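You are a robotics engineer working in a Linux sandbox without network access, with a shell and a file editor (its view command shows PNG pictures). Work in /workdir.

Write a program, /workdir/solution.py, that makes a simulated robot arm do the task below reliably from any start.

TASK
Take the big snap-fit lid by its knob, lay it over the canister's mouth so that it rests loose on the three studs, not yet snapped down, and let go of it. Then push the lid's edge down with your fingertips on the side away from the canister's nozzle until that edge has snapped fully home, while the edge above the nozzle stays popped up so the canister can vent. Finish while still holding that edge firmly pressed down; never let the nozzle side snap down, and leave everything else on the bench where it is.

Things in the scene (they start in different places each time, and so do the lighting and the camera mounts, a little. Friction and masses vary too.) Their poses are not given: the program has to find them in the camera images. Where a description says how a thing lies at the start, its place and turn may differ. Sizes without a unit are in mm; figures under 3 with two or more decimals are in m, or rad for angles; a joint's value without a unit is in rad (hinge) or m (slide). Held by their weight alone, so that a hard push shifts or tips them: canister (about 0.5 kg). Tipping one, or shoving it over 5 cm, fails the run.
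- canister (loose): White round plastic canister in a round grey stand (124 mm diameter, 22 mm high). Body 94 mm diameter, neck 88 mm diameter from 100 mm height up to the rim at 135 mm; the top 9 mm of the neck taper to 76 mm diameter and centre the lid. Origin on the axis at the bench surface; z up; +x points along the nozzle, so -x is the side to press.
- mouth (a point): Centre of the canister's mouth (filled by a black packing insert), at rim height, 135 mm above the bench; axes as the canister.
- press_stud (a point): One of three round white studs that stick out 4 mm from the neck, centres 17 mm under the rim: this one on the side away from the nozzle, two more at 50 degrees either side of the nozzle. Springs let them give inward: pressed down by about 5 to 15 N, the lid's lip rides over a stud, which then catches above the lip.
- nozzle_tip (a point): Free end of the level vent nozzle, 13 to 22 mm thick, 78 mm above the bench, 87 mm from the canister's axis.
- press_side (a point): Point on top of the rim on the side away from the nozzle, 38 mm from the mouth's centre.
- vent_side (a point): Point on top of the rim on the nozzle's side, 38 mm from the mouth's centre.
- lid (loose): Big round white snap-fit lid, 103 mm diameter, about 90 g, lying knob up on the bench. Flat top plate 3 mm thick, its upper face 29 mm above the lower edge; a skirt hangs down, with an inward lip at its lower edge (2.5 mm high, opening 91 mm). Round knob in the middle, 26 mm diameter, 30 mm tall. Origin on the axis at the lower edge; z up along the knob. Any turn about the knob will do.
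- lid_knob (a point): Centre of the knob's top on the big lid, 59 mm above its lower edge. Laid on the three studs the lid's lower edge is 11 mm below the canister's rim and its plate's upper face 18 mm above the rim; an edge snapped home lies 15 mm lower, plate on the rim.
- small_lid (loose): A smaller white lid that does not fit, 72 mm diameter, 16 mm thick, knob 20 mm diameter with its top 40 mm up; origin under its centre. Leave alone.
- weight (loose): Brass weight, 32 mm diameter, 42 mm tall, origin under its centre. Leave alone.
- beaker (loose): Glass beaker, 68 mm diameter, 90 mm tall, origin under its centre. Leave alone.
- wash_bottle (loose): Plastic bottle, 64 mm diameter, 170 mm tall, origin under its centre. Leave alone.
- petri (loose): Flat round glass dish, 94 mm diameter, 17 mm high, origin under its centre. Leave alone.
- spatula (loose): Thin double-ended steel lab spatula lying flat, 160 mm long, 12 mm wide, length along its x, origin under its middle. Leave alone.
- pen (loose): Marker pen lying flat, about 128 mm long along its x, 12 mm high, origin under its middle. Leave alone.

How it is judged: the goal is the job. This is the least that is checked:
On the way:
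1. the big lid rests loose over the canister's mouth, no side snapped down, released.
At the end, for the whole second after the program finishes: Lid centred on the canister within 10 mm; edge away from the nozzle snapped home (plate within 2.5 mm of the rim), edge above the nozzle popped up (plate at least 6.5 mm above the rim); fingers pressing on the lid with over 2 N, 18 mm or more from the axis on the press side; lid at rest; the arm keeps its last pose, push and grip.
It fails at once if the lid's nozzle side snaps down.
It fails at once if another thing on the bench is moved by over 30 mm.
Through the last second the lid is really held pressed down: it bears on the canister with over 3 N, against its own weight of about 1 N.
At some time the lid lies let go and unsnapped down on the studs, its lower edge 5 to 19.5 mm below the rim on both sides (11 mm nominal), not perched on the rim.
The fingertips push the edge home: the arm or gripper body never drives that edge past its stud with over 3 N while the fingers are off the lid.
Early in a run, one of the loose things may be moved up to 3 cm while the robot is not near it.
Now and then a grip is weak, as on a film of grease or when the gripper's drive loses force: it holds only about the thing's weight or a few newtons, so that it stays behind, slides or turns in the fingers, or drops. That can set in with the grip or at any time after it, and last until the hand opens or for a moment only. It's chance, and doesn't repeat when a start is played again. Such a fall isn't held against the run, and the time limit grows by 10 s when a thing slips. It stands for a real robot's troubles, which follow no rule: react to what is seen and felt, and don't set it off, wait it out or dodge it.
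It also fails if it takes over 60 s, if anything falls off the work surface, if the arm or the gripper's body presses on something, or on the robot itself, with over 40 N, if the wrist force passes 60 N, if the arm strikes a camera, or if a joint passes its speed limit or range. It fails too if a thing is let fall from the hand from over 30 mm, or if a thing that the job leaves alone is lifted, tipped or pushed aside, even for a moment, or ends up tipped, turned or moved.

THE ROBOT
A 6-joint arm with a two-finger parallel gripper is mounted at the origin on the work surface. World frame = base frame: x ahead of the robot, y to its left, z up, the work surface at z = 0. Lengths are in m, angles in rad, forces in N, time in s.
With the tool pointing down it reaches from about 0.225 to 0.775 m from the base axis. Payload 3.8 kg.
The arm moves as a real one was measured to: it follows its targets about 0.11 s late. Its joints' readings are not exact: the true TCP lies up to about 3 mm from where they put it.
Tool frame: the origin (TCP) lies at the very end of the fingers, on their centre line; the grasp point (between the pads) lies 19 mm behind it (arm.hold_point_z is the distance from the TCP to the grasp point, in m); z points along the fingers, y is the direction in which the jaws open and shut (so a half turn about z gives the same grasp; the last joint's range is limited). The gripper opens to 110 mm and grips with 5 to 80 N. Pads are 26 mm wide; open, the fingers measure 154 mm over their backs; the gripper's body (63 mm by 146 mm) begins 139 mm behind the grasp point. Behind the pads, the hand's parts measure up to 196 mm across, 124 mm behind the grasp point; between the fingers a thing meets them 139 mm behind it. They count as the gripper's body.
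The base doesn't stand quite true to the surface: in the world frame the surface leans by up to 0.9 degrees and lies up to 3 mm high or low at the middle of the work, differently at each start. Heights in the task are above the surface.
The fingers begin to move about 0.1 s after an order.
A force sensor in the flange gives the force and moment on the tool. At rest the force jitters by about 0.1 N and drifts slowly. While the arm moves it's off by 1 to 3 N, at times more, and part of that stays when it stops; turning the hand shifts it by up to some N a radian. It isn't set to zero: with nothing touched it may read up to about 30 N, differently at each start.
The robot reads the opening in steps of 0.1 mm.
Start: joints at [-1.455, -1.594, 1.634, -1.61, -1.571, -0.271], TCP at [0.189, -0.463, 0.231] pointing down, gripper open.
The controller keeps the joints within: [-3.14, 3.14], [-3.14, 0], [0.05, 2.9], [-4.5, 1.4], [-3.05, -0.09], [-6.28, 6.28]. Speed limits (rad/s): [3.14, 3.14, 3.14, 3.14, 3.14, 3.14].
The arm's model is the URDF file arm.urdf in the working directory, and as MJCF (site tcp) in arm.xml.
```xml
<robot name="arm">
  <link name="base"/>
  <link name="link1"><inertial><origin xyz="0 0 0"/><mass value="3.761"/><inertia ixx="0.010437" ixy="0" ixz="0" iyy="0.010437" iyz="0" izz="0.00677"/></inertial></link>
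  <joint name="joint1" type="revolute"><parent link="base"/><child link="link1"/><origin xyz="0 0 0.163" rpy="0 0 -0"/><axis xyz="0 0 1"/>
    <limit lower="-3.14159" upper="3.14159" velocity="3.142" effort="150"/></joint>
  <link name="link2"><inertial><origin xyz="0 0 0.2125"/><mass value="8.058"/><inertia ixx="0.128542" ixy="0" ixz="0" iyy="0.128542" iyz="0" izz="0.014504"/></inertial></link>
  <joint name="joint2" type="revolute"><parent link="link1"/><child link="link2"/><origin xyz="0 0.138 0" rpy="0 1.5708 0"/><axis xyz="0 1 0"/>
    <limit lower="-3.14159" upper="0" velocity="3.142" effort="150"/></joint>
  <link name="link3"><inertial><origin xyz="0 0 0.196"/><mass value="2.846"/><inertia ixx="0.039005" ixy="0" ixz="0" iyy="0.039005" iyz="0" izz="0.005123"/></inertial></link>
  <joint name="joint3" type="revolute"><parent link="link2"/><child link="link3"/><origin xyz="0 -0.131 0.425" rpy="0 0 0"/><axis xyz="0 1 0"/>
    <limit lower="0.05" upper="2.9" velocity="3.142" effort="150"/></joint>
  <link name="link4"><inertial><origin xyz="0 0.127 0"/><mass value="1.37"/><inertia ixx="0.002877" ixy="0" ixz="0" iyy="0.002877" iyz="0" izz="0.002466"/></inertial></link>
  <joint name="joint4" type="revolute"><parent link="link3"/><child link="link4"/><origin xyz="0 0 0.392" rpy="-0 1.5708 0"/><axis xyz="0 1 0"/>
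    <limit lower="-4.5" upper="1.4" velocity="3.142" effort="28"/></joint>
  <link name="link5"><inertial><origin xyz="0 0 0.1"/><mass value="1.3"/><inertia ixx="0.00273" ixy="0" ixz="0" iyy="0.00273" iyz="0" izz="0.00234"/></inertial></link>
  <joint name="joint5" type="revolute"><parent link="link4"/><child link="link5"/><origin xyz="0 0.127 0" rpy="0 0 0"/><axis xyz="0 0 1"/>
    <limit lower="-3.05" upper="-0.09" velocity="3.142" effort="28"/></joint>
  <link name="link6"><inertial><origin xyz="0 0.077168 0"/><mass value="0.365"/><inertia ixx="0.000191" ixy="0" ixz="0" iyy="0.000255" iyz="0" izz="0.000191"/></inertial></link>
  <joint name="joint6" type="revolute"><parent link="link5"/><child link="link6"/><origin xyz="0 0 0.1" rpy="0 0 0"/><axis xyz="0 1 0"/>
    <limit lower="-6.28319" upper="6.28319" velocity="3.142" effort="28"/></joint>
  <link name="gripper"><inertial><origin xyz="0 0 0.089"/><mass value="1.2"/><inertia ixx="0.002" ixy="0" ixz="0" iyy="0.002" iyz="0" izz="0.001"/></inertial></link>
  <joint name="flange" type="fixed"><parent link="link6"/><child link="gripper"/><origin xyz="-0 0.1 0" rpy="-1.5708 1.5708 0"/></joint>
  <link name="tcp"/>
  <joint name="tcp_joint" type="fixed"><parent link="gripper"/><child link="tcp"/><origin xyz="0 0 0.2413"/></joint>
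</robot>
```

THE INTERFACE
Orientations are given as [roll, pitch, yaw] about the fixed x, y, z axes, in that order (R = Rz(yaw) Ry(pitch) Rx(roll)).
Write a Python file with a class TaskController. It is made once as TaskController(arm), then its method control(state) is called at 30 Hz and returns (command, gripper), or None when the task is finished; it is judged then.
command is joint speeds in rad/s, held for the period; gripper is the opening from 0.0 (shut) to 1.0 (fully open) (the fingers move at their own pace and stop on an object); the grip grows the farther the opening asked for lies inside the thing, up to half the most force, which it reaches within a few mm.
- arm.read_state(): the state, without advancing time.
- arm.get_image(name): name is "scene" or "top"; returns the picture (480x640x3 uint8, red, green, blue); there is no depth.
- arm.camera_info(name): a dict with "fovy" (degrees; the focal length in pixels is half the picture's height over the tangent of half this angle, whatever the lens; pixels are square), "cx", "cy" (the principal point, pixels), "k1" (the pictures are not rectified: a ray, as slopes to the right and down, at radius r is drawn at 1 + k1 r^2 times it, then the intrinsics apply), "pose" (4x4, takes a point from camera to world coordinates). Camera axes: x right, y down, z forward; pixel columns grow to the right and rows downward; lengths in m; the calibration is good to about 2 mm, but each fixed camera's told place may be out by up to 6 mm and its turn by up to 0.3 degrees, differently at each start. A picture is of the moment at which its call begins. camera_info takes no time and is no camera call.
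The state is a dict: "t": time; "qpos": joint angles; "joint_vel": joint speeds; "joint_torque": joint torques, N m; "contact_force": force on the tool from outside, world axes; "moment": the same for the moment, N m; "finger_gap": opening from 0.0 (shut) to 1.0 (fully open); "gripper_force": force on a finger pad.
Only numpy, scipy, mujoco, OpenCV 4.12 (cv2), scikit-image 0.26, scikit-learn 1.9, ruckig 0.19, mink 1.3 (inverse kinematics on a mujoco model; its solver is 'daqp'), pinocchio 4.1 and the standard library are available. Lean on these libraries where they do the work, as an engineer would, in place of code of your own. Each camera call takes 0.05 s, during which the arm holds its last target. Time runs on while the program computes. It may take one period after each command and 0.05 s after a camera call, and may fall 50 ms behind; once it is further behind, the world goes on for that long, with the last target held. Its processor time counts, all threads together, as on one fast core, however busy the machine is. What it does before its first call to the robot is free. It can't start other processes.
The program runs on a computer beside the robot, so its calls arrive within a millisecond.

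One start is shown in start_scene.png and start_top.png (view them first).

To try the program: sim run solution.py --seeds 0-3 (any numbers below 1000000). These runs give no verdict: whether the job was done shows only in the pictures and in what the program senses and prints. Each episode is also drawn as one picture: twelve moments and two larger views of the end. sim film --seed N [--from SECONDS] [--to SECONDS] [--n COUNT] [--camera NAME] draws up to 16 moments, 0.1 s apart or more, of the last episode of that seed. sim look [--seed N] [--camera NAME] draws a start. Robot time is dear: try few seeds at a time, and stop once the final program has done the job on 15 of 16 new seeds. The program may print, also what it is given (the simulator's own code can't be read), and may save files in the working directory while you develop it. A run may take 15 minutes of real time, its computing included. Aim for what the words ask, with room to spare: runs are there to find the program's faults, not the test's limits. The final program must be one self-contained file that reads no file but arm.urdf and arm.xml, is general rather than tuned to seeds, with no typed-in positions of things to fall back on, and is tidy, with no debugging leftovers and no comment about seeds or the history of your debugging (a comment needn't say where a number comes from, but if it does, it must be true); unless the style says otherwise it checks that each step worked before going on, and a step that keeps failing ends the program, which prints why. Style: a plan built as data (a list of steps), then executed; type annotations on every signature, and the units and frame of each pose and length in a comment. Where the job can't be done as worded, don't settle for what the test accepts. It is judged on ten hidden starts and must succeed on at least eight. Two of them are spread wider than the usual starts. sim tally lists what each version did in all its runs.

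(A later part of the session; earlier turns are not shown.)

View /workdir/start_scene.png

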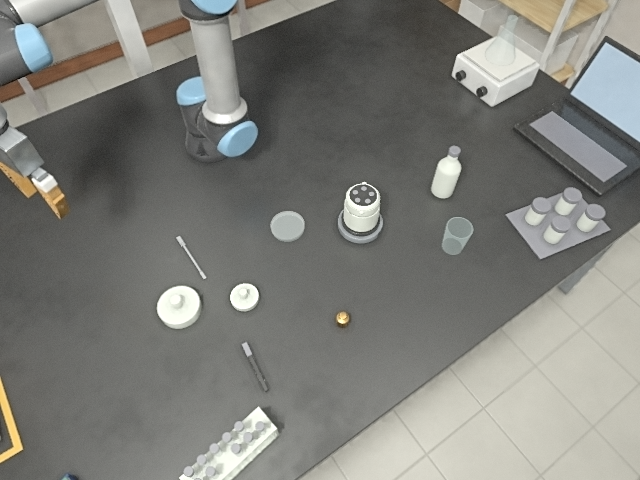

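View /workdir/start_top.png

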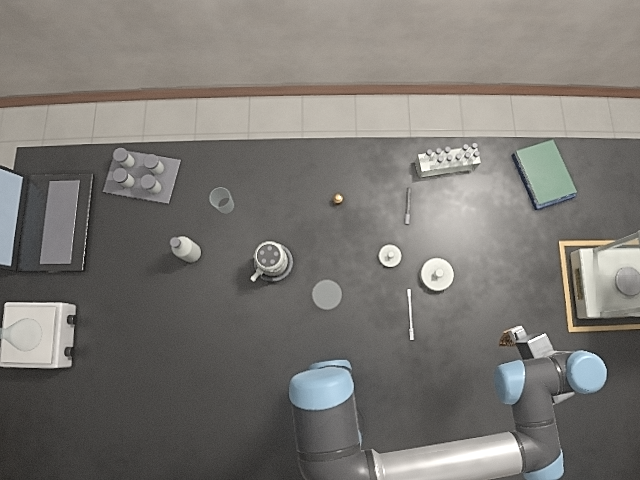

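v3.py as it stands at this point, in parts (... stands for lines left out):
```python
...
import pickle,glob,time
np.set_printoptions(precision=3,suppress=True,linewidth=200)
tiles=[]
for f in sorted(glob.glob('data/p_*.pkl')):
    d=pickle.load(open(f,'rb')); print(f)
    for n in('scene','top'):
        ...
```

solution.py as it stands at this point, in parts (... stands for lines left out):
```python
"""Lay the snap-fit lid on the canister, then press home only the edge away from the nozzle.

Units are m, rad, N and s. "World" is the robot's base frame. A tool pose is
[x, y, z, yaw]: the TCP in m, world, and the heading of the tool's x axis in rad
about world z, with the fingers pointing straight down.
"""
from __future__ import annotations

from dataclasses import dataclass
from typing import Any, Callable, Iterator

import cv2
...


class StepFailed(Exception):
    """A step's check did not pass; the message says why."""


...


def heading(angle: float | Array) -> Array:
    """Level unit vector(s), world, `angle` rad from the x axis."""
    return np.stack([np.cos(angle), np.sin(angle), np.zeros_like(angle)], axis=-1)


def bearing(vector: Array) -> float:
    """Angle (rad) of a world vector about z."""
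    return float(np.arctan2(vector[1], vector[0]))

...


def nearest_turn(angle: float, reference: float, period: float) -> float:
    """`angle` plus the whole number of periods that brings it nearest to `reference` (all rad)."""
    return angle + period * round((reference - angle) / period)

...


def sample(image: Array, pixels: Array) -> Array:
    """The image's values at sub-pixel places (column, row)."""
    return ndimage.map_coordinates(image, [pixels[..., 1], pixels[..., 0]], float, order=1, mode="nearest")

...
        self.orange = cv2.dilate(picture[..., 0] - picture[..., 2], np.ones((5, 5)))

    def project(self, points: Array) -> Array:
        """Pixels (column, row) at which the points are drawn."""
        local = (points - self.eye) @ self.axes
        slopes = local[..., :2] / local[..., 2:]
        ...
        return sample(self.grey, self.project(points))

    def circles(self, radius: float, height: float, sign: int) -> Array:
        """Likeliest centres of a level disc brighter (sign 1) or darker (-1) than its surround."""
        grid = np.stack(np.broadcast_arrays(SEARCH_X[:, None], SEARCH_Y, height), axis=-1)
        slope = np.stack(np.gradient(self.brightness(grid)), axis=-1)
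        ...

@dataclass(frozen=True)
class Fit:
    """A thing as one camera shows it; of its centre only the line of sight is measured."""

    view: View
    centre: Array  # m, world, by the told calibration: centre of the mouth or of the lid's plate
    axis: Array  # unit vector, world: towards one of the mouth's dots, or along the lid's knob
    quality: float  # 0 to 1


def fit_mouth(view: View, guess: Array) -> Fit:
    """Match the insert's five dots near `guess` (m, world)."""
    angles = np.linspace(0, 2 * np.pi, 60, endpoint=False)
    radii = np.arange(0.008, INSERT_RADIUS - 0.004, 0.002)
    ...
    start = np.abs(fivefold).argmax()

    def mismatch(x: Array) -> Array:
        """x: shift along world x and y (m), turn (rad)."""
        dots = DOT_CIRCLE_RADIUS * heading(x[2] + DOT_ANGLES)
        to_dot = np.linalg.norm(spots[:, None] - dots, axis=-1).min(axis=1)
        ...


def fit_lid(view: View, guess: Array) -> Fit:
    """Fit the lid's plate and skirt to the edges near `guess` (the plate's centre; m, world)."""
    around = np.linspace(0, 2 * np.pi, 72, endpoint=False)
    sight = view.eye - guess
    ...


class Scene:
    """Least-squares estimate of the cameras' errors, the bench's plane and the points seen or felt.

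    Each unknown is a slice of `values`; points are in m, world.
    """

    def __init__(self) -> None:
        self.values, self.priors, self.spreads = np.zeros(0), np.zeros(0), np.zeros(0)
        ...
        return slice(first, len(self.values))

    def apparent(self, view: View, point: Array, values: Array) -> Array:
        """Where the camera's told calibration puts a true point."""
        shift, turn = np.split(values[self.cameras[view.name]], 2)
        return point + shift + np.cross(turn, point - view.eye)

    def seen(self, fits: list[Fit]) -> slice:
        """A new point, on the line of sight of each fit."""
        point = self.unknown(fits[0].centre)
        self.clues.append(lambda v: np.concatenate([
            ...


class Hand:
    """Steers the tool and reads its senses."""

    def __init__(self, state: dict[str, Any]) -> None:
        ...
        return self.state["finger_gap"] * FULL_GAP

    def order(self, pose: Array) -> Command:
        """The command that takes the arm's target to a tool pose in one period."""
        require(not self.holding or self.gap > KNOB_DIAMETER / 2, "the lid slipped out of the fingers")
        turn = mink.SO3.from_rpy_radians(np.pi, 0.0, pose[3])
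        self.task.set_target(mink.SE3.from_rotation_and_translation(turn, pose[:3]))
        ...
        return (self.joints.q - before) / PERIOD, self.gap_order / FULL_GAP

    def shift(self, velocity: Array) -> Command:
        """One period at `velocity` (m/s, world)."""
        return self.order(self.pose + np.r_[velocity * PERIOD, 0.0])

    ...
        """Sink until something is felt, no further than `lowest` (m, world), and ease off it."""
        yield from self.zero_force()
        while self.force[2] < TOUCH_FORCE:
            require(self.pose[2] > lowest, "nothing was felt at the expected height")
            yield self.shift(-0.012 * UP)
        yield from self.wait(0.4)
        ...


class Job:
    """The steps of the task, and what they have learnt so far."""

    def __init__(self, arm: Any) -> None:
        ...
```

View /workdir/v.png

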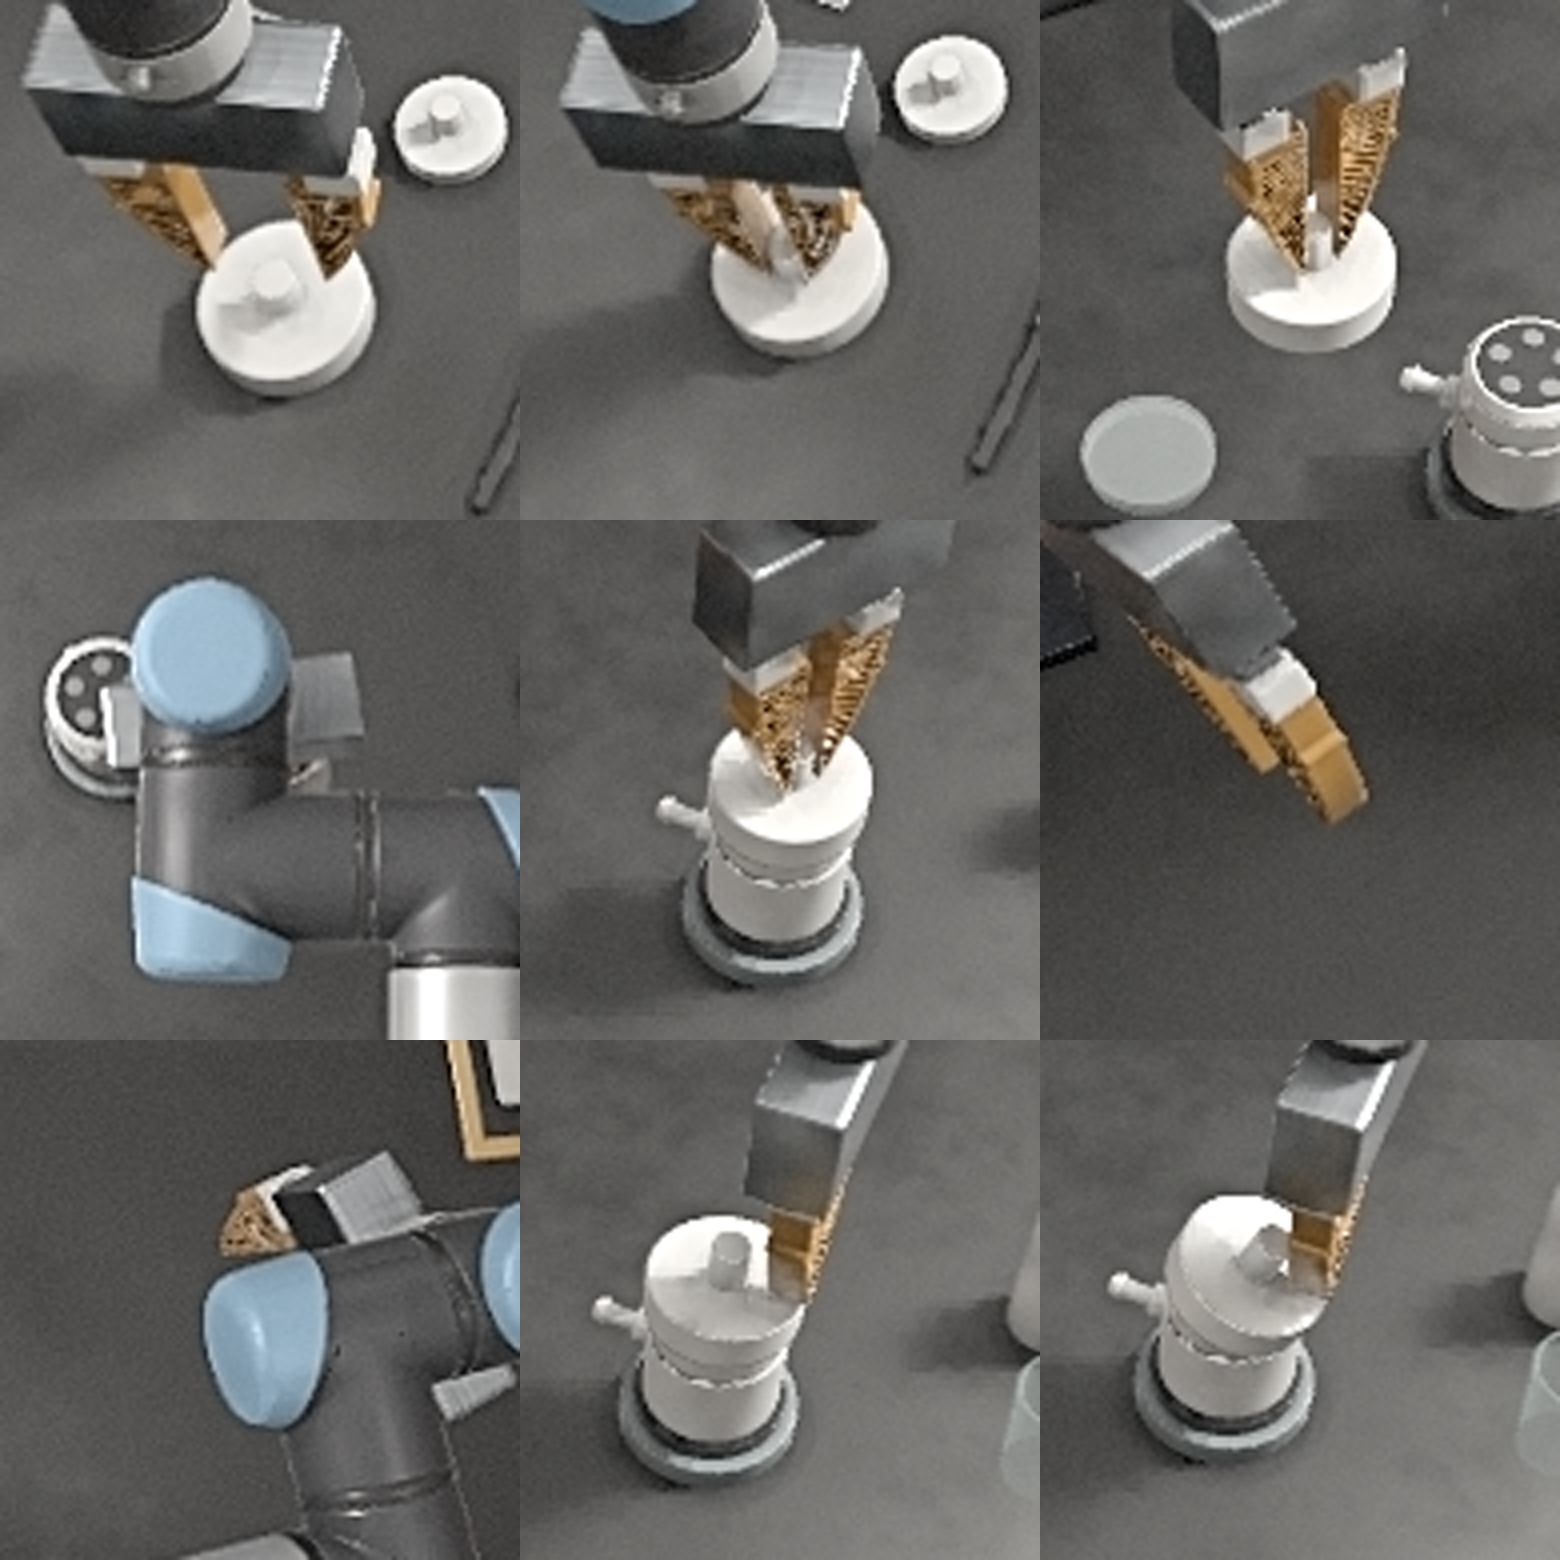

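```bash
cd /workdir; cat > solution.py <<'E'
"""Lay the snap-fit lid on the canister, then press home only the edge away from the nozzle.

Units are m, rad, N and s. "World" is the robot's base frame. A tool pose is
[x, y, z, yaw, pitch]: the TCP (m, world), the heading of the tool's x axis (rad
about world z), and the lean about the jaws' axis (rad; 0 points straight down).

The cameras' told poses are too coarse to set the lid on the neck, so they are
corrected from where the lid is seen and felt while it is in the hand.
The steps of the job are listed in PLAN, near the end of the file.
"""
from __future__ import annotations

from collections import Counter, deque
from dataclasses import dataclass
from typing import Any, Callable, Iterator

import cv2
import mink
import mujoco
import numpy as np
import ruckig
from numpy.typing import ArrayLike, NDArray
from scipy import ndimage, optimize
from scipy.spatial.transform import Rotation
from skimage.feature import peak_local_max

Array = NDArray[np.floating]
Command = tuple[Array, float]  # joint speeds (rad/s), gripper opening (0 to 1)
Motion = Iterator[Command]  # one command for each control period

PERIOD = 1 / 30  # s
UP = np.array([0.0, 0.0, 1.0])  # world
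CAMERAS = ("scene", "top")
MAX_FAILURES = 4  # of any one step

# Canister: m, in its own frame (origin on its axis at the bench, z up, x along the nozzle).
RIM_HEIGHT = 0.135
INSERT_RADIUS = 0.035
DOT_CIRCLE_RADIUS = 0.022  # the insert bears five dots, one in line with the nozzle
DOT_RADIUS = 0.006
DOT_ANGLES = np.arange(5) * 2 * np.pi / 5  # rad from the nozzle
NOZZLE_HEIGHT = 0.078
NOZZLE_REACH = 0.087
LOOSE_PLATE_RISE = 0.018  # the plate's upper face above the rim, with the lid on the studs
SNAP_TRAVEL = 0.015  # how much lower an edge lies once it is home
PRESS_RADIUS = 0.045  # the TCP from the axis as the push begins

# Lid: m, in its own frame (origin on its axis at the lower edge, z along the knob).
LID_RADIUS = 0.0515
PLATE_HEIGHT = 0.029
KNOB_DIAMETER = 0.026
KNOB_LENGTH = 0.030
LEVEL = 0.1  # rad from world z: a lid seen to lean less than this counts as level

# Hand: m, tool frame.
FULL_GAP = 0.110
OPEN_GAP = 0.064  # clears the knob, and keeps both fingertips over the plate
TIP_CLEARANCE = 0.003  # fingertips above the plate while they hold the knob
SENSOR_TO_TCP = 0.2413

# Forces: N, along world z.
TOUCH_FORCE = 2.0  # well under what a stud gives way to
HOLD_FORCE = 10.0
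PUSH_LIMIT = 28.0
STIFFNESS = 5000.0  # N/m, of the arm and fingers together

# Work space: m, world.
TRAVEL_HEIGHT = 0.220  # of the TCP: a held lid clears the wash bottle
REACH = (0.21, 0.79)  # least and most distance from the base's axis
WORK_CENTRE = np.array([0.46, 0.0, 0.0])
WORK_SPAN = (0.42, 0.66)  # half sizes along x and y of a search of the whole bench
NEAR_SPAN = (0.11, 0.11)  # the same for a search around a known place


class StepFailed(Exception):
    """A step's check did not pass; the message says why."""


def require(condition: bool, complaint: str) -> None:
    if not condition:
        raise StepFailed(complaint)


def heading(angle: float | Array) -> Array:
    """Level unit vector(s), world, `angle` rad from the x axis."""
    return np.stack([np.cos(angle), np.sin(angle), np.zeros_like(angle)], axis=-1)


def bearing(vector: Array) -> float:
    """Angle (rad) of a world vector about z."""
    return float(np.arctan2(vector[1], vector[0]))


def unit(vectors: Array) -> Array:
    return vectors / (np.linalg.norm(vectors, axis=-1, keepdims=True) + 1e-12)


def nearest_turn(angle: float, reference: float, period: float) -> float:
    """`angle` plus the whole number of periods that brings it nearest to `reference` (all rad)."""
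    return angle + period * round((reference - angle) / period)


# ---------------------------------------------------------------- Seeing


def sample(image: Array, pixels: Array) -> Array:
    """The image's values at sub-pixel places (column, row)."""
    return ndimage.map_coordinates(image, [pixels[..., 1], pixels[..., 0]], float, order=1, mode="nearest")


class View:
    """One picture with its camera's told calibration. Points and lengths are in m, world."""

    def __init__(self, name: str, info: dict[str, Any], picture: Array) -> None:
        self.name = name
        pose = np.asarray(info["pose"])
        self.axes, self.eye = pose[:3, :3], pose[:3, 3]
        self.focal = picture.shape[0] / 2 / np.tan(np.radians(info["fovy"]) / 2)  # px
        self.principal = np.array([info["cx"], info["cy"]])  # px
        self.k1 = info["k1"]
        self.grey = cv2.cvtColor(picture, cv2.COLOR_RGB2GRAY)
        self.orange = cv2.dilate(picture[..., 0] - picture[..., 2], np.ones((5, 5)))  # marks the fingers

    def project(self, points: Array) -> Array:
        """Pixels (column, row) at which the points are drawn."""
        local = (points - self.eye) @ self.axes
        slopes = local[..., :2] / local[..., 2:]
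        bend = 1 + self.k1 * np.sum(slopes**2, axis=-1, keepdims=True)
        return slopes * bend * self.focal + self.principal

    def brightness(self, points: Array) -> Array:
        return sample(self.grey, self.project(points))

    def discs(self, radius: float, sign: int, around: Array, span: tuple[float, float]) -> Array:
        """Likeliest centres of a level disc brighter (sign 1) or darker (-1) than its surround."""
        cell = 0.003  # m
        grid = around + np.stack(np.mgrid[-span[0]:span[0]:cell, -span[1]:span[1]:cell, 0:1], axis=-1)[:, :, 0]
        slope = np.stack(np.gradient(self.brightness(grid)), axis=-1)
        slope /= np.linalg.norm(slope, axis=-1, keepdims=True) + 8.0  # faint edges count nearly as much as strong
        size = int(radius / cell) + 2
        offsets = np.stack(np.mgrid[-size:size + 1, -size:size + 1], axis=-1)
        ring = np.exp(-(np.linalg.norm(offsets, axis=-1, keepdims=True) - radius / cell) ** 2)
        kernel = -sign * unit(offsets) * ring
        votes = sum(cv2.filter2D(slope[..., i], -1, kernel[..., i]) for i in range(2))
        peaks = peak_local_max(votes, min_distance=4, num_peaks=5, threshold_rel=0.4, exclude_border=size)
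        return grid[tuple(peaks.T)]


@dataclass(frozen=True)
class Fit:
    """A thing as one camera shows it; of its centre only the line of sight is measured."""

    view: View
    centre: Array  # m, world, by the told calibration: centre of the mouth or of the lid's plate
    axis: Array  # unit vector, world: towards one of the mouth's dots, or along the lid's knob
    quality: float  # 0 to 1


def fit_mouth(view: View, guess: Array) -> Fit:
    """Match the insert's five dots near `guess` (m, world)."""
    angles = np.linspace(0, 2 * np.pi, 60, endpoint=False)
    radii = np.arange(0.008, INSERT_RADIUS - 0.004, 0.002)  # m from the mouth's centre
    spots = (radii[:, None, None] * heading(angles)).reshape(-1, 3)
    starts = guess + np.mgrid[-6:7, -6:7, 0:1].reshape(3, -1).T * 0.0015  # m, world
    rings = view.brightness(starts[:, None] + DOT_CIRCLE_RADIUS * heading(angles))
    fivefold = unit(rings - rings.mean(axis=1, keepdims=True)) @ np.exp(5j * angles)
    start = np.abs(fivefold).argmax()

    def mismatch(x: Array) -> Array:
        """x: shift along world x and y (m), turn (rad)."""
        dots = DOT_CIRCLE_RADIUS * heading(x[2] + DOT_ANGLES)
        to_dot = np.linalg.norm(spots[:, None] - dots, axis=-1).min(axis=1)
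        drawn = np.tanh((DOT_RADIUS - to_dot) / 0.0015)
        seen = view.brightness(starts[start] + [x[0], x[1], 0] + spots)
        return unit(seen - seen.mean()) - unit(drawn - drawn.mean())

    best = optimize.least_squares(mismatch, [0, 0, np.angle(fivefold[start]) / 5],
                                  x_scale=[1e-3, 1e-3, 0.05], ftol=1e-3, max_nfev=10)
    return Fit(view, starts[start] + [*best.x[:2], 0], heading(best.x[2]), 1 - best.cost)


def nozzle_evidence(view: View, mouth: Array, angles: Array) -> Array:
    """Grey levels by which a nozzle under `mouth` (m, world) stands out at each angle (rad, world)."""
    lengths = NOZZLE_REACH - np.arange(0.003, 0.022, 0.003)  # m from the canister's axis
    spine = mouth + (NOZZLE_HEIGHT - RIM_HEIGHT) * UP + lengths[:, None, None] * heading(angles)
    aside = 0.013 * unit(np.cross(heading(angles), view.eye - mouth))  # m, world: just off the nozzle
    sides = np.maximum(view.brightness(spine + aside), view.brightness(spine - aside))
    return np.clip(view.brightness(spine) - sides, 0, 60).mean(axis=0)


def fit_lid(view: View, guess: Array, axis_guess: Array = UP) -> Fit:
    """Fit the lid's plate and skirt to the edges near `guess` (the plate's centre; m, world)."""
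    around = np.linspace(0, 2 * np.pi, 72, endpoint=False)
    sight = view.eye - guess
    slant = sight - (sight @ axis_guess) * axis_guess
    skirt_px = heading(around) @ slant * PLATE_HEIGHT * view.focal / (sight @ sight)  # negative where hidden
    upper, lower = around[(skirt_px <= 0) | (skirt_px > 3.5)], around[skirt_px > 0]
    angles = np.r_[upper, lower]
    drops = np.r_[np.zeros_like(upper), np.full_like(lower, PLATE_HEIGHT)]  # m below the plate
    lean_spread = 0.1 if view.name == "scene" else 0.01  # only the slanting view shows how the lid leans

    def placed(x: Array) -> tuple[Array, Array]:
        """Centre and axis for x: shift (m) and added lean (rad) along world x and y."""
        return guess + [x[0], x[1], 0], unit(axis_guess + [x[2], x[3], 0])

    def outline(x: Array, turn: float = 0.0) -> Array:
        centre, axis = placed(x)
        outward = heading(angles + turn)
        outward = unit(outward - np.outer(outward @ axis, axis))
        return view.project(centre + LID_RADIUS * outward - np.outer(drops, axis))

    def misses(x: Array, edges: Array, normals: Array) -> Array:
        return np.r_[np.sum((outline(x) - edges) * normals, axis=1), x[2:] / lean_spread]

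    x = np.zeros(4)
    steps = np.arange(-4, 4.01, 0.1)  # px across the outline
    for reach in (3.0, 2.0, 1.5, 1.5):  # px
        drawn = outline(x)
        normals = unit(outline(x, 0.01) - drawn) @ [[0, 1], [-1, 0]]
        profiles = sample(view.grey, drawn[:, None] + steps[:, None] * normals[:, None])
        fall = -10 * ndimage.gaussian_filter1d(profiles, 5, axis=1, order=1, mode="nearest")  # grey levels/px
        sharpness = np.maximum(fall, -0.5 * fall) * np.exp(-0.5 * (steps / reach) ** 2)
        edges = drawn + steps[sharpness.argmax(axis=1), None] * normals
        weights = np.clip(sharpness.max(axis=1) / 12, 0, 1) * (sample(view.orange, drawn) < 45)
        x = optimize.least_squares(misses, x, args=(edges, normals * weights[:, None]), loss="soft_l1",
                                   f_scale=0.3, x_scale=[1e-3, 1e-3, 0.03, 0.03], ftol=1e-3, max_nfev=10).x
    on_outline = np.abs(misses(x, edges, normals)[:-2]) < 0.6
    return Fit(view, *placed(x), float(np.mean(weights * on_outline)))


def agreeing(fits: list[Fit], least_quality: float) -> list[Fit]:
    """The best fit and the other camera's best fit of the same thing, if they are good enough."""
    chosen: dict[str, Fit] = {}
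    for fit in sorted(fits, key=lambda fit: -fit.quality):
        same_thing = all(np.linalg.norm(fit.centre - other.centre) < 0.04 for other in chosen.values())  # m
        if fit.quality > least_quality and same_thing:
            chosen.setdefault(fit.view.name, fit)
    return [chosen[name] for name in CAMERAS if name in chosen]


def find_mouth(views: list[View], around: Array, span: tuple[float, float]) -> list[Fit]:
    """The canister's mouth, at the height of `around` and within `span` of it (m, world)."""
    return agreeing([fit_mouth(view, centre) for view in views
                     for centre in view.discs(INSERT_RADIUS, -1, around, span)], 0.7)


def find_lid(views: list[View], around: Array, span: tuple[float, float]) -> list[Fit]:
    """The big lid's plate, at about the height of `around` and within `span` of it (m, world)."""
    return agreeing([fit_lid(view, centre) for view in views
                     for centre in view.discs(LID_RADIUS, 1, around, span)], 0.45)


# ---------------------------------------------------------------- Estimating


class Estimate:
    """Least-squares estimate of the cameras' errors, the bench's plane and the points seen or felt.

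    An unknown is a slice of `values`; points are in m, world. A clue maps `values`
    to misses, in standard deviations.
    """

    def __init__(self) -> None:
        self.values, self.priors, self.spreads = np.zeros(0), np.zeros(0), np.zeros(0)
        self.clues: list[Callable[[Array], ArrayLike]] = []
        # Shift (m) and turn (rad) of each camera, world axes.
        self.cameras = {name: self.unknown(np.zeros(6), [0.003] * 3 + [0.0025] * 3) for name in CAMERAS}
        # Height at WORK_CENTRE (m, world), slopes along x and y.
        self.bench = self.unknown(np.zeros(3), [0.0025, 0.008, 0.008])

    def __getitem__(self, unknown: slice) -> Array:
        return self.values[unknown]

    def unknown(self, prior: Array, spreads: ArrayLike) -> slice:
        first = len(self.values)
        self.values, self.priors = np.r_[self.values, prior], np.r_[self.priors, prior]
        self.spreads = np.r_[self.spreads, spreads]
        return slice(first, len(self.values))

    def apparent(self, view: View, point: Array, values: Array | None = None) -> Array:
        """Where the camera's told calibration puts a true point."""
        error = (self.values if values is None else values)[self.cameras[view.name]]
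        return point + error[:3] + np.cross(error[3:], point - view.eye)

    def seen(self, fits: list[Fit]) -> slice:
        """A new point, on the line of sight of each fit."""
        point = self.unknown(fits[0].centre, np.ones(3))
        sights = [(fit.view, fit.view.project(fit.centre)) for fit in fits]
        self.clues.append(lambda v: np.concatenate(
            [view.project(self.apparent(view, v[point], v)) - pixel for view, pixel in sights]) / 0.25)  # px
        return point

    def above_bench(self, point: slice, height: float) -> None:
        """Note that the point lies `height` m above the bench."""
        self.clues.append(
            lambda v: (v[point][2] - height - v[self.bench] @ [1, *(v[point] - WORK_CENTRE)[:2]]) / 0.0005)

    def at_height(self, point: slice, height: float, spread: float) -> None:
        """Note that the point's z is `height`, give or take `spread` (m, world)."""
        self.clues.append(lambda v: (v[point][2] - height) / spread)

    def between_jaws(self, point: slice, pose: Array) -> None:
        """Note that the point lies midway between the jaws at a tool pose, give or take 1 mm."""
        across = heading(pose[3] + np.pi / 2)
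        self.clues.append(lambda v: (v[point] - pose[:3]) @ across / 0.001)

    def solve(self) -> None:
        def misses(v: Array) -> Array:
            return np.hstack([(v - self.priors) / self.spreads, *(clue(v) for clue in self.clues)])

        self.values = optimize.least_squares(misses, self.values, max_nfev=2).x


# ---------------------------------------------------------------- Moving


class Hand:
    """Steers the tool and reads its senses."""

    def __init__(self, state: dict[str, Any]) -> None:
        self.state = state
        model = mujoco.MjModel.from_xml_path("arm.xml")
        self.joints = mink.Configuration(model, np.array(state["qpos"]))  # the arm's target
        self.task = mink.FrameTask("tcp", "site", position_cost=1.0, orientation_cost=0.3)
        speeds = {model.joint(i).name: 2.7 for i in range(model.njnt)}  # rad/s
        self.limits = [mink.ConfigurationLimit(model), mink.VelocityLimit(model, speeds)]
        start = self.joints.get_transform_frame_to_world("tcp", "site").as_matrix()
        self.pose = np.r_[start[:3, 3], bearing(start[:3, 0]), 0.0]  # the tool pose last ordered
        self.gap_order = FULL_GAP  # m between the pads
        self.force_zero = np.array(state["contact_force"])
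        self.moment_zero = np.array(state["moment"])
        self.holding = False

    @property
    def push(self) -> float:
        """How hard the tool pushes down, since the sensor was last zeroed (N)."""
        return self.state["contact_force"][2] - self.force_zero[2]

    @property
    def side_force(self) -> Array:
        """Level force on the fingertips (N, world), from the moment, which is the steadier reading."""
        return np.cross(UP, self.state["moment"] - self.moment_zero) / SENSOR_TO_TCP

    @property
    def felt_height(self) -> float:
        """The TCP's z (m, world), allowing for how arm and fingers give under the push."""
        return self.pose[2] + self.push / STIFFNESS

    @property
    def gap(self) -> float:
        """Distance between the pads (m)."""
        return self.state["finger_gap"] * FULL_GAP

    def order(self, pose: Array) -> Command:
        """The command that takes the arm's target to a tool pose in one period."""
        require(not self.holding or self.gap > KNOB_DIAMETER / 2, "the lid slipped out of the fingers")
        turn = mink.SO3.from_rpy_radians(np.pi, pose[4], pose[3])
        self.task.set_target(mink.SE3.from_rotation_and_translation(turn, pose[:3]))
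        before = self.joints.q
        for _ in range(2):
            speeds = mink.solve_ik(self.joints, [self.task], PERIOD / 2, "daqp", damping=1e-6, limits=self.limits)
            self.joints.integrate_inplace(speeds, PERIOD / 2)
        self.pose = pose
        return (self.joints.q - before) / PERIOD, self.gap_order / FULL_GAP

    def shift(self, velocity: Array) -> Command:
        """One period at `velocity` (m/s, world)."""
        return self.order(self.pose + np.r_[velocity * PERIOD, 0.0, 0.0])

    def wait(self, seconds: float) -> Motion:
        for _ in range(round(seconds / PERIOD)):
            yield self.order(self.pose)

    def move(self, pose: Array) -> Motion:
        """Go to a tool pose on an arc about the base."""
        def polar(p: Array) -> list[float]:
            """Distance from the base's axis (m), bearing (rad), height (m), wrist turn and pitch (rad)."""
            return [np.hypot(*p[:2]), bearing(p), p[2], p[3] - bearing(p), p[4]]

        require(REACH[0] < np.hypot(*pose[:2]) < REACH[1], "the place is out of reach")
        request, path = ruckig.InputParameter(5), ruckig.Trajectory(5)
        request.current_position, request.target_position = np.round([polar(self.pose), polar(pose)], 6)
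        request.max_velocity = [0.35, 1.1, 0.35, 2.0, 1.0]
        request.max_acceleration = [1.0, 2.2, 1.0, 6.0, 3.0]
        request.max_jerk = [8.0, 15.0, 8.0, 40.0, 20.0]
        ruckig.Ruckig(5).calculate(request, path)
        for t in np.arange(PERIOD, path.duration + PERIOD, PERIOD):
            reach, angle, height, wrist, pitch = path.at_time(min(t, path.duration))[0]
            yield self.order(np.r_[reach * heading(angle) + height * UP, wrist + angle, pitch])

    def move_to_height(self, height: float) -> Motion:
        """Go straight up or down to `height` (m, world)."""
        yield from self.move(np.r_[self.pose[:2], height, self.pose[3:]])

    def travel(self, point: Array, yaw: float, pitch: float = 0.0) -> Motion:
        """Go up, across above everything, and down to `point` (m, world; angles as in a tool pose)."""
        yield from self.move_to_height(max(self.pose[2], TRAVEL_HEIGHT))
        yield from self.move(np.r_[point[:2], max(point[2], TRAVEL_HEIGHT), yaw, pitch])
        yield from self.move_to_height(point[2])

    def easiest_yaw(self, yaw: float, point: Array) -> float:
        """`yaw` (rad, world) or a half turn from it, whichever turns the wrist least on the way to `point`."""
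        return nearest_turn(yaw, self.pose[3] - bearing(self.pose) + bearing(point), np.pi)

    def set_gap(self, gap: float) -> Motion:
        """Order a distance between the pads (m) and wait until the fingers stand still."""
        self.gap_order = gap
        yield from self.wait(0.25)
        for _ in range(round(2.0 / PERIOD)):
            before = self.gap
            yield self.order(self.pose)
            if abs(self.gap - before) < 0.00015:
                return

    def open(self) -> Motion:
        self.holding = False
        if self.gap_order < OPEN_GAP:
            yield from self.set_gap(OPEN_GAP)
        self.gap_order = OPEN_GAP

    def zero_sensor(self) -> Motion:
        yield from self.wait(0.3)
        readings = []
        for command in self.wait(0.15):
            yield command
            readings.append([self.state["contact_force"], self.state["moment"]])
        self.force_zero, self.moment_zero = np.mean(readings, axis=0)

    def touch_down(self, slow_from: float, lowest: float, give: float = 0.0) -> Motion:
        """Sink until resting lightly on something, giving way sideways by `give` m/s for each N.

        `slow_from` and `lowest` are heights of the TCP (m, world).
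        """
        yield from self.zero_sensor()
        recent: deque[float] = deque([0.0], maxlen=8)
        for _ in range(round(10.0 / PERIOD)):
            recent.append(self.push)
            if min(recent) > 0.75 * TOUCH_FORCE:
                return
            require(self.pose[2] > lowest, "nothing was felt at the expected height")
            speed = (0.020 if self.pose[2] > slow_from else 0.008) * np.clip(2 - 2 * self.push / TOUCH_FORCE, 0, 1)
            yield self.shift(give * self.side_force - speed * UP)
        raise StepFailed("the touch did not settle")


# ---------------------------------------------------------------- The job


class Job:
    """The steps of the task, and what they have learnt so far."""

    def __init__(self, arm: Any) -> None:
        self.arm = arm
        self.hand = Hand(arm.read_state())
        self.estimate = Estimate()
        self.views: list[View] = []  # the latest pictures, in the order of CAMERAS
        self.mouth: slice | None = None  # the estimate's point for the mouth's centre
        self.lid: slice | None = None  # the same for the centre of the lid's plate, where it last lay
        self.lid_axis = UP  # unit vector along the knob, world
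        self.dot_angle = 0.0  # rad, world: towards one of the insert's dots
        self.nozzle: float | None = None  # rad, world
        self.askew = 0.6  # rad between the tool's x axis and the way to the scene camera
        self.clear_pose = self.hand.pose  # tool pose at which the arm hides nothing
        self.grip_pose = self.hand.pose  # tool pose at which the lid was taken
        self.seat_pose = self.hand.pose  # tool pose at which the held lid will lie on the studs
        self.aims = 0  # looks at the lid in the present grip
        self.edge_height = 0.0  # m, world z of the loose lid's edge, as felt

    def look(self) -> Motion:
        yield from self.hand.wait(0.25)
        self.views = [View(name, self.arm.camera_info(name), self.arm.get_image(name).astype(np.float32))
                      for name in CAMERAS]

    def note_mouth(self) -> bool:
        """Place the canister anew from the latest pictures; say whether they show its mouth."""
        if self.mouth is None:
            fits = find_mouth(self.views, WORK_CENTRE + RIM_HEIGHT * UP, WORK_SPAN)
        else:
            fits = find_mouth(self.views, self.estimate[self.mouth], NEAR_SPAN)
        if fits:
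            self.mouth = self.estimate.seen(fits)
            self.estimate.above_bench(self.mouth, RIM_HEIGHT)
            self.dot_angle = bearing(fits[0].axis)
        return bool(fits)

    def note_nozzle(self) -> None:
        """Pick the dot with the nozzle under it or, in doubt, the dot nearest the last choice."""
        angles = self.dot_angle + DOT_ANGLES
        evidence = sum(nozzle_evidence(view, self.estimate.apparent(view, self.estimate[self.mouth]), angles)
                       for view in self.views)
        second, best = np.sort(evidence)[-2:]
        if best > 1.4 * second + 5:
            self.nozzle = angles[evidence.argmax()]
        require(self.nozzle is not None, "the nozzle cannot be made out")
        self.nozzle = nearest_turn(self.dot_angle, self.nozzle, DOT_ANGLES[1])

    def lid_is_level(self) -> bool:
        return np.hypot(*self.lid_axis[:2]) < LEVEL

    def lid_is_seated(self) -> bool:
        """Whether the lid was last seen lying loose on the studs."""
        miss = self.estimate[self.lid] - self.estimate[self.mouth] - LOOSE_PLATE_RISE * UP  # m, world
        return not self.hand.holding and self.lid_is_level() and np.hypot(*miss[:2]) < 0.008 and abs(miss[2]) < 0.006

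    def watched_yaw(self, point: Array, askew: float) -> float:
        """Tool yaw (rad, world) that shows the scene camera a lid held at `point` (m, world)."""
        return self.hand.easiest_yaw(bearing(self.views[0].eye - point) + askew, point)

    def stand_clear(self) -> Motion:
        yield from self.hand.open()
        yield from self.hand.travel(self.clear_pose[:3], self.clear_pose[3])

    def survey(self) -> Motion:
        """With the arm out of the way, find the canister, its nozzle and the lid."""
        yield from self.stand_clear()
        yield from self.look()
        uncovered = self.note_mouth()
        require(self.mouth is not None, "the canister is not in sight")
        fits = []
        if not uncovered:
            fits = find_lid(self.views, self.estimate[self.mouth] + LOOSE_PLATE_RISE * UP, NEAR_SPAN)
        fits = fits or find_lid(self.views, WORK_CENTRE + PLATE_HEIGHT * UP, WORK_SPAN)
        require(bool(fits), "the lid is not in sight, lying knob up")
        untouched = self.lid is None
        self.lid, self.lid_axis = self.estimate.seen(fits), UP if untouched else fits[0].axis
        if untouched:
            self.estimate.above_bench(self.lid, PLATE_HEIGHT)
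        self.estimate.solve()
        self.note_nozzle()

    def approach_lid(self) -> Motion:
        """Hover over the lid and look again, in case it has been moved meanwhile."""
        hand, estimate, before = self.hand, self.estimate, self.lid
        self.askew = -self.askew  # a new try closes the jaws from other sides
        if self.lid_is_level():
            yaw = self.watched_yaw(estimate[before], self.askew)
        else:  # jaws that close along the lean set the knob upright
            yaw = hand.easiest_yaw(bearing(self.lid_axis) + np.pi / 2, estimate[before])
        yield from hand.open()
        yield from hand.travel(estimate[before] + 3 * KNOB_LENGTH * UP, yaw)
        if self.lid_is_level():
            yield from self.look()
            fits = find_lid(self.views[:1], estimate[before], NEAR_SPAN)
            require(bool(fits), "the lid is no longer in sight")
            now = self.lid = estimate.seen(fits)
            estimate.clues.append(lambda v: (v[now][2] - v[before][2]) / 0.0005)  # m
            estimate.solve()

    def straddle_knob(self) -> Motion:
        """Feel for the plate with a fingertip either side of the knob, and stop just above it."""
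        hand, plate = self.hand, self.estimate[self.lid]
        yield from hand.move(np.r_[plate + 1.5 * KNOB_LENGTH * UP, hand.pose[3:]])
        high_side = plate[2] + np.hypot(*self.lid_axis[:2]) * OPEN_GAP / 2  # m, world
        yield from hand.move_to_height(high_side + 0.012)
        yield from hand.touch_down(high_side + 0.003, plate[2] - 0.014)
        yield from hand.move_to_height(hand.felt_height + TIP_CLEARANCE)

    def grip_knob(self) -> Motion:
        """Close on the knob; the lid's place is then known by touch, which corrects the cameras."""
        hand, estimate = self.hand, self.estimate
        yield from hand.set_gap(0.0)
        require(abs(hand.gap - KNOB_DIAMETER) < 0.006, "the fingers missed the knob")  # m
        yield from self.look()
        self.grip_pose = hand.pose
        self.note_mouth()
        fits = find_lid(self.views[:1], hand.pose[:3] - TIP_CLEARANCE * UP, NEAR_SPAN)
        if self.lid_is_level():
            estimate.at_height(self.lid, hand.pose[2] - TIP_CLEARANCE, 0.001)
            if fits:
                self.lid = estimate.seen(fits)
                estimate.at_height(self.lid, hand.pose[2] - TIP_CLEARANCE, 0.001)
                estimate.between_jaws(self.lid, hand.pose)
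        estimate.solve()
        yield from hand.wait(PERIOD)
        require(hand.state["gripper_force"] > 15, "the grip is weak")  # N
        hand.holding, self.aims = True, 0

    def carry_lid(self) -> Motion:
        """Bring the lid beside the canister, where the scene camera sees both, clear of glare."""
        view, mouth = self.views[0], self.estimate[self.mouth]
        side = np.sign(np.cross(view.eye - mouth, -mouth)[2])  # the base's side of the line of sight
        ways = heading(bearing(view.eye - mouth) + side * np.array([1.2, 1.7, 2.2]))
        spots = [np.r_[(mouth + distance * way)[:2], TRAVEL_HEIGHT]  # m, world
                 for distance in (0.15, 0.24) for way in ways]
        spots = [spot for spot in spots if REACH[0] + 0.05 < np.hypot(*spot[:2]) < REACH[1]]
        require(bool(spots), "there is no room beside the canister")
        outline = LID_RADIUS * heading(np.linspace(0, 2 * np.pi, 24))
        spots.sort(key=lambda spot: max(view.brightness(spot + outline).mean(), 170))
        spot = spots[self.aims % len(spots)]
        self.aims += 1
        yaw = nearest_turn(self.watched_yaw(spot, -self.askew), self.hand.pose[3], np.pi)
        yield from self.hand.travel(spot, yaw)

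    def aim_lid(self) -> Motion:
        """See how the lid hangs in the hand, and work out the tool pose that seats it."""
        hand, estimate = self.hand, self.estimate
        yield from self.look()
        pose, grip_pose, taken = hand.pose, self.grip_pose, self.lid
        unslipped = pose[:3] - TIP_CLEARANCE * UP  # m, world: the plate's centre
        fits = find_lid(self.views[:1], unslipped, NEAR_SPAN)
        require(bool(fits), "the lid cannot be made out in the hand")
        self.note_mouth()
        held = estimate.seen(fits)
        estimate.between_jaws(held, pose)
        # Along the pads the knob sits where it was taken, give or take 1 mm.
        along_now, along_then = heading(pose[3]), heading(grip_pose[3])
        estimate.clues.append(
            lambda v: ((v[held] - pose[:3]) @ along_now - (v[taken] - grip_pose[:3]) @ along_then) / 0.001)
        estimate.solve()
        slip = unslipped[2] - estimate[held][2]  # m, downwards
        if slip < 0.005:
            estimate.at_height(held, unslipped[2], 0.0007)
            estimate.solve()
        else:
            print(f"The lid hangs {slip * 1000:.0f} mm low in the fingers; allowing for it.")
        lean = np.arcsin(fits[0].axis @ along_now)  # rad about the jaws' axis
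        pitch = -lean if abs(lean) > LEVEL else 0.0
        tcp_to_plate = Rotation.from_rotvec(pitch * np.cross(UP, along_now)).apply(estimate[held] - pose[:3])
        self.seat_pose = np.r_[estimate[self.mouth] + LOOSE_PLATE_RISE * UP - tcp_to_plate, pose[3], pitch]

    def lay_lid(self) -> Motion:
        """Lower the lid onto the studs, letting the neck's taper centre it."""
        hand, seat = self.hand, self.seat_pose
        lowest = self.estimate[self.mouth][2] + LOOSE_PLATE_RISE - 0.007  # m, world
        yield from hand.travel(seat[:3] + 0.027 * UP, *seat[3:])
        yield from hand.touch_down(seat[2] + 0.012, lowest, give=0.0015)
        require(hand.felt_height < seat[2] + 0.007, "the lid came to rest above the studs")

    def let_go(self) -> Motion:
        yield from self.hand.open()
        require(self.hand.gap > 2 * KNOB_DIAMETER, "the fingers did not open")

    def check_seat(self) -> Motion:
        yield from self.survey()
        require(self.lid_is_seated(), "the lid does not lie level on the studs")

    def touch_edge(self) -> Motion:
        """Set the shut fingertips on the lid's edge, opposite the nozzle."""
        hand = self.hand
        edge = self.estimate[self.lid] - PRESS_RADIUS * heading(self.nozzle)  # m, world
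        hand.gap_order = 0.0
        yield from hand.travel(edge + 0.009 * UP, hand.easiest_yaw(self.nozzle, edge))
        yield from hand.touch_down(edge[2] + 0.004, edge[2] - 0.009)
        self.edge_height = hand.felt_height
        require(self.edge_height < edge[2] + 0.004, "something was felt above the lid")

    def press_edge(self) -> Motion:
        """Push the edge past its stud until the plate bears on the rim."""
        hand = self.hand
        past_stud = self.edge_height - SNAP_TRAVEL + 0.003  # m, world
        while hand.felt_height > past_stud or hand.push < HOLD_FORCE:
            require(hand.push < PUSH_LIMIT, "the edge will not pass its stud")
            require(hand.felt_height > past_stud - 0.009, "the edge did not stop on the rim")
            swing = 0.25 if hand.felt_height > past_stud else 0.0  # the plate moves outwards as the lid tilts
            yield hand.shift(-0.007 * (UP + swing * heading(self.nozzle)))

    def hold_edge(self) -> Motion:
        """Keep pressing, and check that the push lasts and, if it is in sight, that the nozzle side is up."""
        hand, view = self.hand, self.views[0]
        for _ in range(round(0.6 / PERIOD)):
            yield hand.shift(-0.0005 * max(HOLD_FORCE - hand.push, 0.0) * UP)
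        yield from self.look()
        require(hand.push > HOLD_FORCE / 2, "the push has faded")
        centre = self.estimate.apparent(view, self.estimate[self.lid] - 0.006 * (UP + heading(self.nozzle)))  # m
        fit = fit_lid(self.views[0], centre, unit(UP - 0.22 * heading(self.nozzle)))
        lean = -np.arcsin(fit.axis @ heading(self.nozzle))  # rad, away from the nozzle
        require(fit.quality < 0.5 or lean > LEVEL, "the nozzle side does not stand up")
        print(f"Done: the edge went down {(self.edge_height - hand.felt_height) * 1000:.1f} mm "
              f"and is held with {hand.push:.0f} N.")


@dataclass(frozen=True)
class Step:
    name: str
    action: Callable[[Job], Motion]  # raises StepFailed if it did not work
    retry_from: str  # the step to go back to then
    skip_if: Callable[[Job], bool] | None = None


PLAN = [
    Step("survey", Job.survey, retry_from="survey"),
    Step("approach lid", Job.approach_lid, retry_from="survey", skip_if=Job.lid_is_seated),
    Step("straddle knob", Job.straddle_knob, retry_from="survey", skip_if=Job.lid_is_seated),
    Step("grip knob", Job.grip_knob, retry_from="approach lid", skip_if=Job.lid_is_seated),
    Step("carry lid", Job.carry_lid, retry_from="survey", skip_if=Job.lid_is_seated),
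    Step("aim lid", Job.aim_lid, retry_from="carry lid", skip_if=Job.lid_is_seated),
    Step("lay lid", Job.lay_lid, retry_from="carry lid", skip_if=Job.lid_is_seated),
    Step("let go", Job.let_go, retry_from="let go"),
    Step("check seat", Job.check_seat, retry_from="survey"),
    Step("touch edge", Job.touch_edge, retry_from="check seat"),
    Step("press edge", Job.press_edge, retry_from="check seat"),
    Step("hold edge", Job.hold_edge, retry_from="press edge"),
]


def execute(plan: list[Step], job: Job) -> Motion:
    """Run the steps in order, going back after a failure and stopping when one keeps failing."""
    names = [step.name for step in plan]
    failures: Counter[str] = Counter()
    index = 0
    while index < len(plan):
        step = plan[index]
        try:
            if not (step.skip_if and step.skip_if(job)):
                yield from step.action(job)
            index += 1
        except StepFailed as why:
            failures[step.name] += 1
            print(f"Step '{step.name}' failed at {job.hand.state['t']:.1f} s: {why}.")
            if failures[step.name] >= MAX_FAILURES:
                print(f"Giving up: step '{step.name}' has failed {MAX_FAILURES} times.")
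                return
            index = names.index(step.retry_from)


class TaskController:
    def __init__(self, arm: Any) -> None:
        cv2.setNumThreads(1)
        self.job = Job(arm)
        self.commands = execute(PLAN, self.job)

    def control(self, state: dict[str, Any]) -> Command | None:
        self.job.hand.state = state
        return next(self.commands, None)
E
cat >> devtail.py <<'E'
_mm = lambda x: np.round(np.asarray(x) * 1000, 1)
_notes = []
def _spy(f, tag):
    def g(*a):
        r = f(*a); _notes.append(tag + ':' + ','.join('%s%.2f' % (k.view.name[0], k.quality) + ('/%.0fd' % np.degrees(np.hypot(*k.axis[:2])) if tag == 'L' and k.view.name == 'scene' else '') for k in r)); return r
    return g
find_lid = _spy(find_lid, 'L'); find_mouth = _spy(find_mouth, 'M')
_ne = nozzle_evidence
def nozzle_evidence(*a):
    r = _ne(*a); _notes.append(str(r.round().astype(int).tolist())); return r
_fl = fit_lid
def fit_lid(*a):
    r = _fl(*a)
    if len(a) == 3: _notes.append('final q%.2f lean %.1f dir %.0f shift %s' % (r.quality, np.degrees(np.arccos(r.axis[2])), np.degrees(bearing(-r.axis)) % 360, _mm(r.centre - a[1])[:2]))
    return r
def _wrap(st):
    def act(j):
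        h, e = j.hand, j.estimate; pk = 0; side = 0; snap = 0; gmin = 99; n = st.name; x = ''
        try:
            for c in st.action(j):
                if np.abs(c[0]).max() < .08: pk = max(pk, h.push); side = max(side, np.linalg.norm(h.side_force))
                if h.felt_height > j.edge_height - .009: snap = max(snap, h.push)
                gmin = min(gmin, h.state['gripper_force'])
                yield c
            if n == 'survey': x = 'mouth %s lid %s noz %.0f' % (_mm(e[j.mouth]), _mm(e[j.lid]), np.degrees(j.nozzle) % 360)
            if n == 'straddle knob': x = 'dz %s pk %.1f' % (_mm(h.pose[2] - .003 - e[j.lid][2]), pk)
            if n == 'aim lid': x = 'mouth %s inhand %s pitch %.2f' % (_mm(e[j.mouth]), _mm(e[j.mouth] + .018 * UP - j.seat_pose[:3]), j.seat_pose[4])
            if n == 'lay lid': x = 'vs seat %s pk %.1f side %.1f' % (_mm(np.r_[h.pose[:2], h.felt_height] - j.seat_pose[:3]), pk, side)
            if n == 'check seat': x = 'lid-mouth %s noz %.0f' % (_mm(e[j.lid] - e[j.mouth]), np.degrees(j.nozzle) % 360)
            if n == 'touch edge': x = 'dz %s' % _mm(j.edge_height - e[j.lid][2])
            if n == 'press edge': x = 'snap %.1f side %.1f' % (snap, side)
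        finally:
            if n in ('carry lid', 'aim lid', 'lay lid') and gmin < 35: x += ' GRIPMIN %.0f' % gmin
            if x or _notes: print(' %4.1f %s: %s %s' % (h.state['t'], n, x, ' '.join(_notes)))
            _notes.clear()
    return Step(st.name, act, st.retry_from, st.skip_if)
PLAN = [_wrap(s) for s in PLAN]
E
cat > v4.py <<'E'
from solution import *
import pickle,glob
np.set_printoptions(precision=2,suppress=True,linewidth=200)
for f in sorted(glob.glob('data/p_*.pkl')):
    d=pickle.load(open(f,'rb'))
    vs=[View(n,d[n]['info'],d[n]['imgs'][0].astype(np.float32)) for n in CAMERAS]
    print(f,np.array([k.quality for k in find_mouth(vs,WORK_CENTRE+RIM_HEIGHT*UP,WORK_SPAN)]),[np.array([fit_lid(v,c).quality for c in v.discs(LID_RADIUS,1,WORK_CENTRE+PLATE_HEIGHT*UP,WORK_SPAN)]) for v in vs])
E
python3 v4.py; cat solution.py devtail.py > dev.py; time sim run dev.py --seeds 0-1
```

```text
data/p_0.208421.pkl [0.96 0.97] [array([0.93, 0.68, 0.46, 0.62]), array([0.85, 0.44, 0.33, 0.53, 0.53])]
data/p_0.220201.pkl [0.96 0.94] [array([0.98, 0.77, 0.43]), array([1. , 0.5])]
data/p_0.224241.pkl [0.95 0.95] [array([0.97, 0.69, 0.46]), array([0.9 , 0.33, 0.46, 0.38])]
data/p_0.225370.pkl [0.94 0.96] [array([0.94, 0.72, 0.43, 0.44, 0.73]), array([0.94, 0.53, 0.42])]
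data/p_0.226968.pkl [0.94 0.95] [array([0.95, 0.65, 0.42, 0.39]), array([0.58, 0.69])]
data/p_0.229444.pkl [0.95 0.95] [array([0.96, 0.79, 0.45]), array([0.89, 0.62, 0.37, 0.49])]
data/p_0.232312.pkl [0.96 0.95] [array([0.99, 0.74, 0.48]), array([1.  , 0.68, 0.32, 0.46])]
data/p_0.236159.pkl [0.95 0.93] [array([0.93, 0.77, 0.49, 0.65]), array([0.88, 0.6 , 0.25])]
data/p_0.239836.pkl [0.95 0.94] [array([0.96, 0.67, 0.47]), array([1.  , 0.53, 0.31, 0.4 ])]
data/p_0.240435.pkl [0.95 0.94] [array([0.92, 0.74]), array([0.96, 0.63, 0.36, 0.64])]
data/p_0.242842.pkl [0.94 0.96] [array([0.98, 0.6 , 0.43, 0.48, 0.63]), array([0.86, 0.61, 0.47, 0.27])]
data/p_0.247360.pkl [0.94 0.95] [array([1.  , 0.69, 0.45]), array([1.  , 0.48, 0.32, 0.4 ])]
data/p_0.261641.pkl [0.94 0.95] [array([0.98, 0.7 , 0.41]), array([0.99, 0.6 ])]
data/p_0.269261.pkl [0.96 0.95] [array([0.93, 0.79, 0.41]), array([0.94, 0.47, 0.31, 0.33])]
data/p_0.274036.pkl [0.94] [array([0.93]), array([1.  , 0.55, 0.34])]
data/p_0.274912.pkl [0.96 0.94] [array([0.84, 0.8 , 0.49, 0.41]), array([1.  , 0.53, 0.29, 0.26])]
seed 0: ran (34.64 s, 0.78 s of it while the program computed)
  peaks (forces smoothed over 0.04 s; joint_speed as a share of its limit): {'wrist_N': 11.75, 'joint_speed': 0.63}
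  printed:
      0.3 survey: mouth [566.5  99.5 137.5] lid [ 480.8 -286.1   29.4] noz 188 M:s0.95,t0.94 L:s0.96/2d,t1.00 [6, 0, 9, 55, 0] [0, 0, 0, 60, 0]
      2.9 approach lid:  L:s0.92/2d
      6.1 straddle knob: dz -0.4 pk 7.2 
      6.9 grip knob:  M:s0.96,t0.94 L:s0.77/2d
    Step 'grip knob' failed at 6.9 s: the grip is weak.
     10.5 approach lid:  L:s0.95/2d
     13.8 straddle knob: dz -0.5 pk 4.5 
     14.5 grip knob:  M:s0.95,t0.94 L:s0.76/3d
     16.9 aim lid: mouth [566.1  97.3 137.5] inhand [ 0.1  0.2 -3. ] pitch 0.00 L:s0.80/1d M:s0.95,t0.94
     21.7 lay lid: vs seat [ 0.1 -0.1 -1. ] pk 4.2 side 2.2 
     24.9 check seat: lid-mouth [ 1.7  0.8 19. ] noz 188 M: L:s0.83/1d,t0.79 [5, 0, 0, 9, 0] [0, 2, 1, 60, 0]
     29.6 touch edge: dz -3.3 
     32.4 press edge: snap 3.2 side 3.2 
    Done: the edge went down 17.8 mm and is held with 11 N.
     33.2 hold edge:  final q0.68 lean 31.6 dir 148 shift [0.4 3.8]
    data/r_0.239836.pkl t=33.2
seed 1: ran (27.35 s, 0.62 s of it while the program computed)
  peaks (forces smoothed over 0.04 s; joint_speed as a share of its limit): {'wrist_N': 12.93, 'joint_speed': 0.36}
  printed:
      0.3 survey: mouth [612.8 240.3 134. ] lid [ 600.2 -330.6   27.3] noz 159 M:s0.95,t0.94 L:s0.90/2d,t0.94 [0, 0, 36, 0, 6] [0, 0, 60, 1, 0]
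      3.0 approach lid:  L:s0.93/2d
      6.0 straddle knob: dz 1.0 pk 6.2 
      6.8 grip knob:  M:s0.95,t0.94 L:s0.75/3d
      9.7 aim lid: mouth [610.9 235.  133.8] inhand [ 0.4  0.2 -2.8] pitch 0.00 L:s0.86/1d M:s0.95,t0.94
     14.7 lay lid: vs seat [ 0.5 -0.6 -0.9] pk 3.7 side 1.4 
     18.1 check seat: lid-mouth [ 0.8  0.9 17.9] noz 159 M: L:s0.84/1d,t0.65 [0, 1, 0, 0, 6] [3, 0, 60, 1, 0]
     22.7 touch edge: dz -1.9 
     25.0 press edge: snap 5.5 side 3.4 
    Done: the edge went down 14.3 mm and is held with 13 N.
     25.9 hold edge:  final q0.64 lean 34.4 dir 134 shift [0.3 2.1]
    data/r_0.240435.pkl t=25.9
seed 0 drawn, picture: /workdir/pics/film_19_0.png
seed 1 drawn, picture: /workdir/pics/film_19_1.png
2 run

real	0m52.352s
user	0m0.041s
sys	0m0.016s
```

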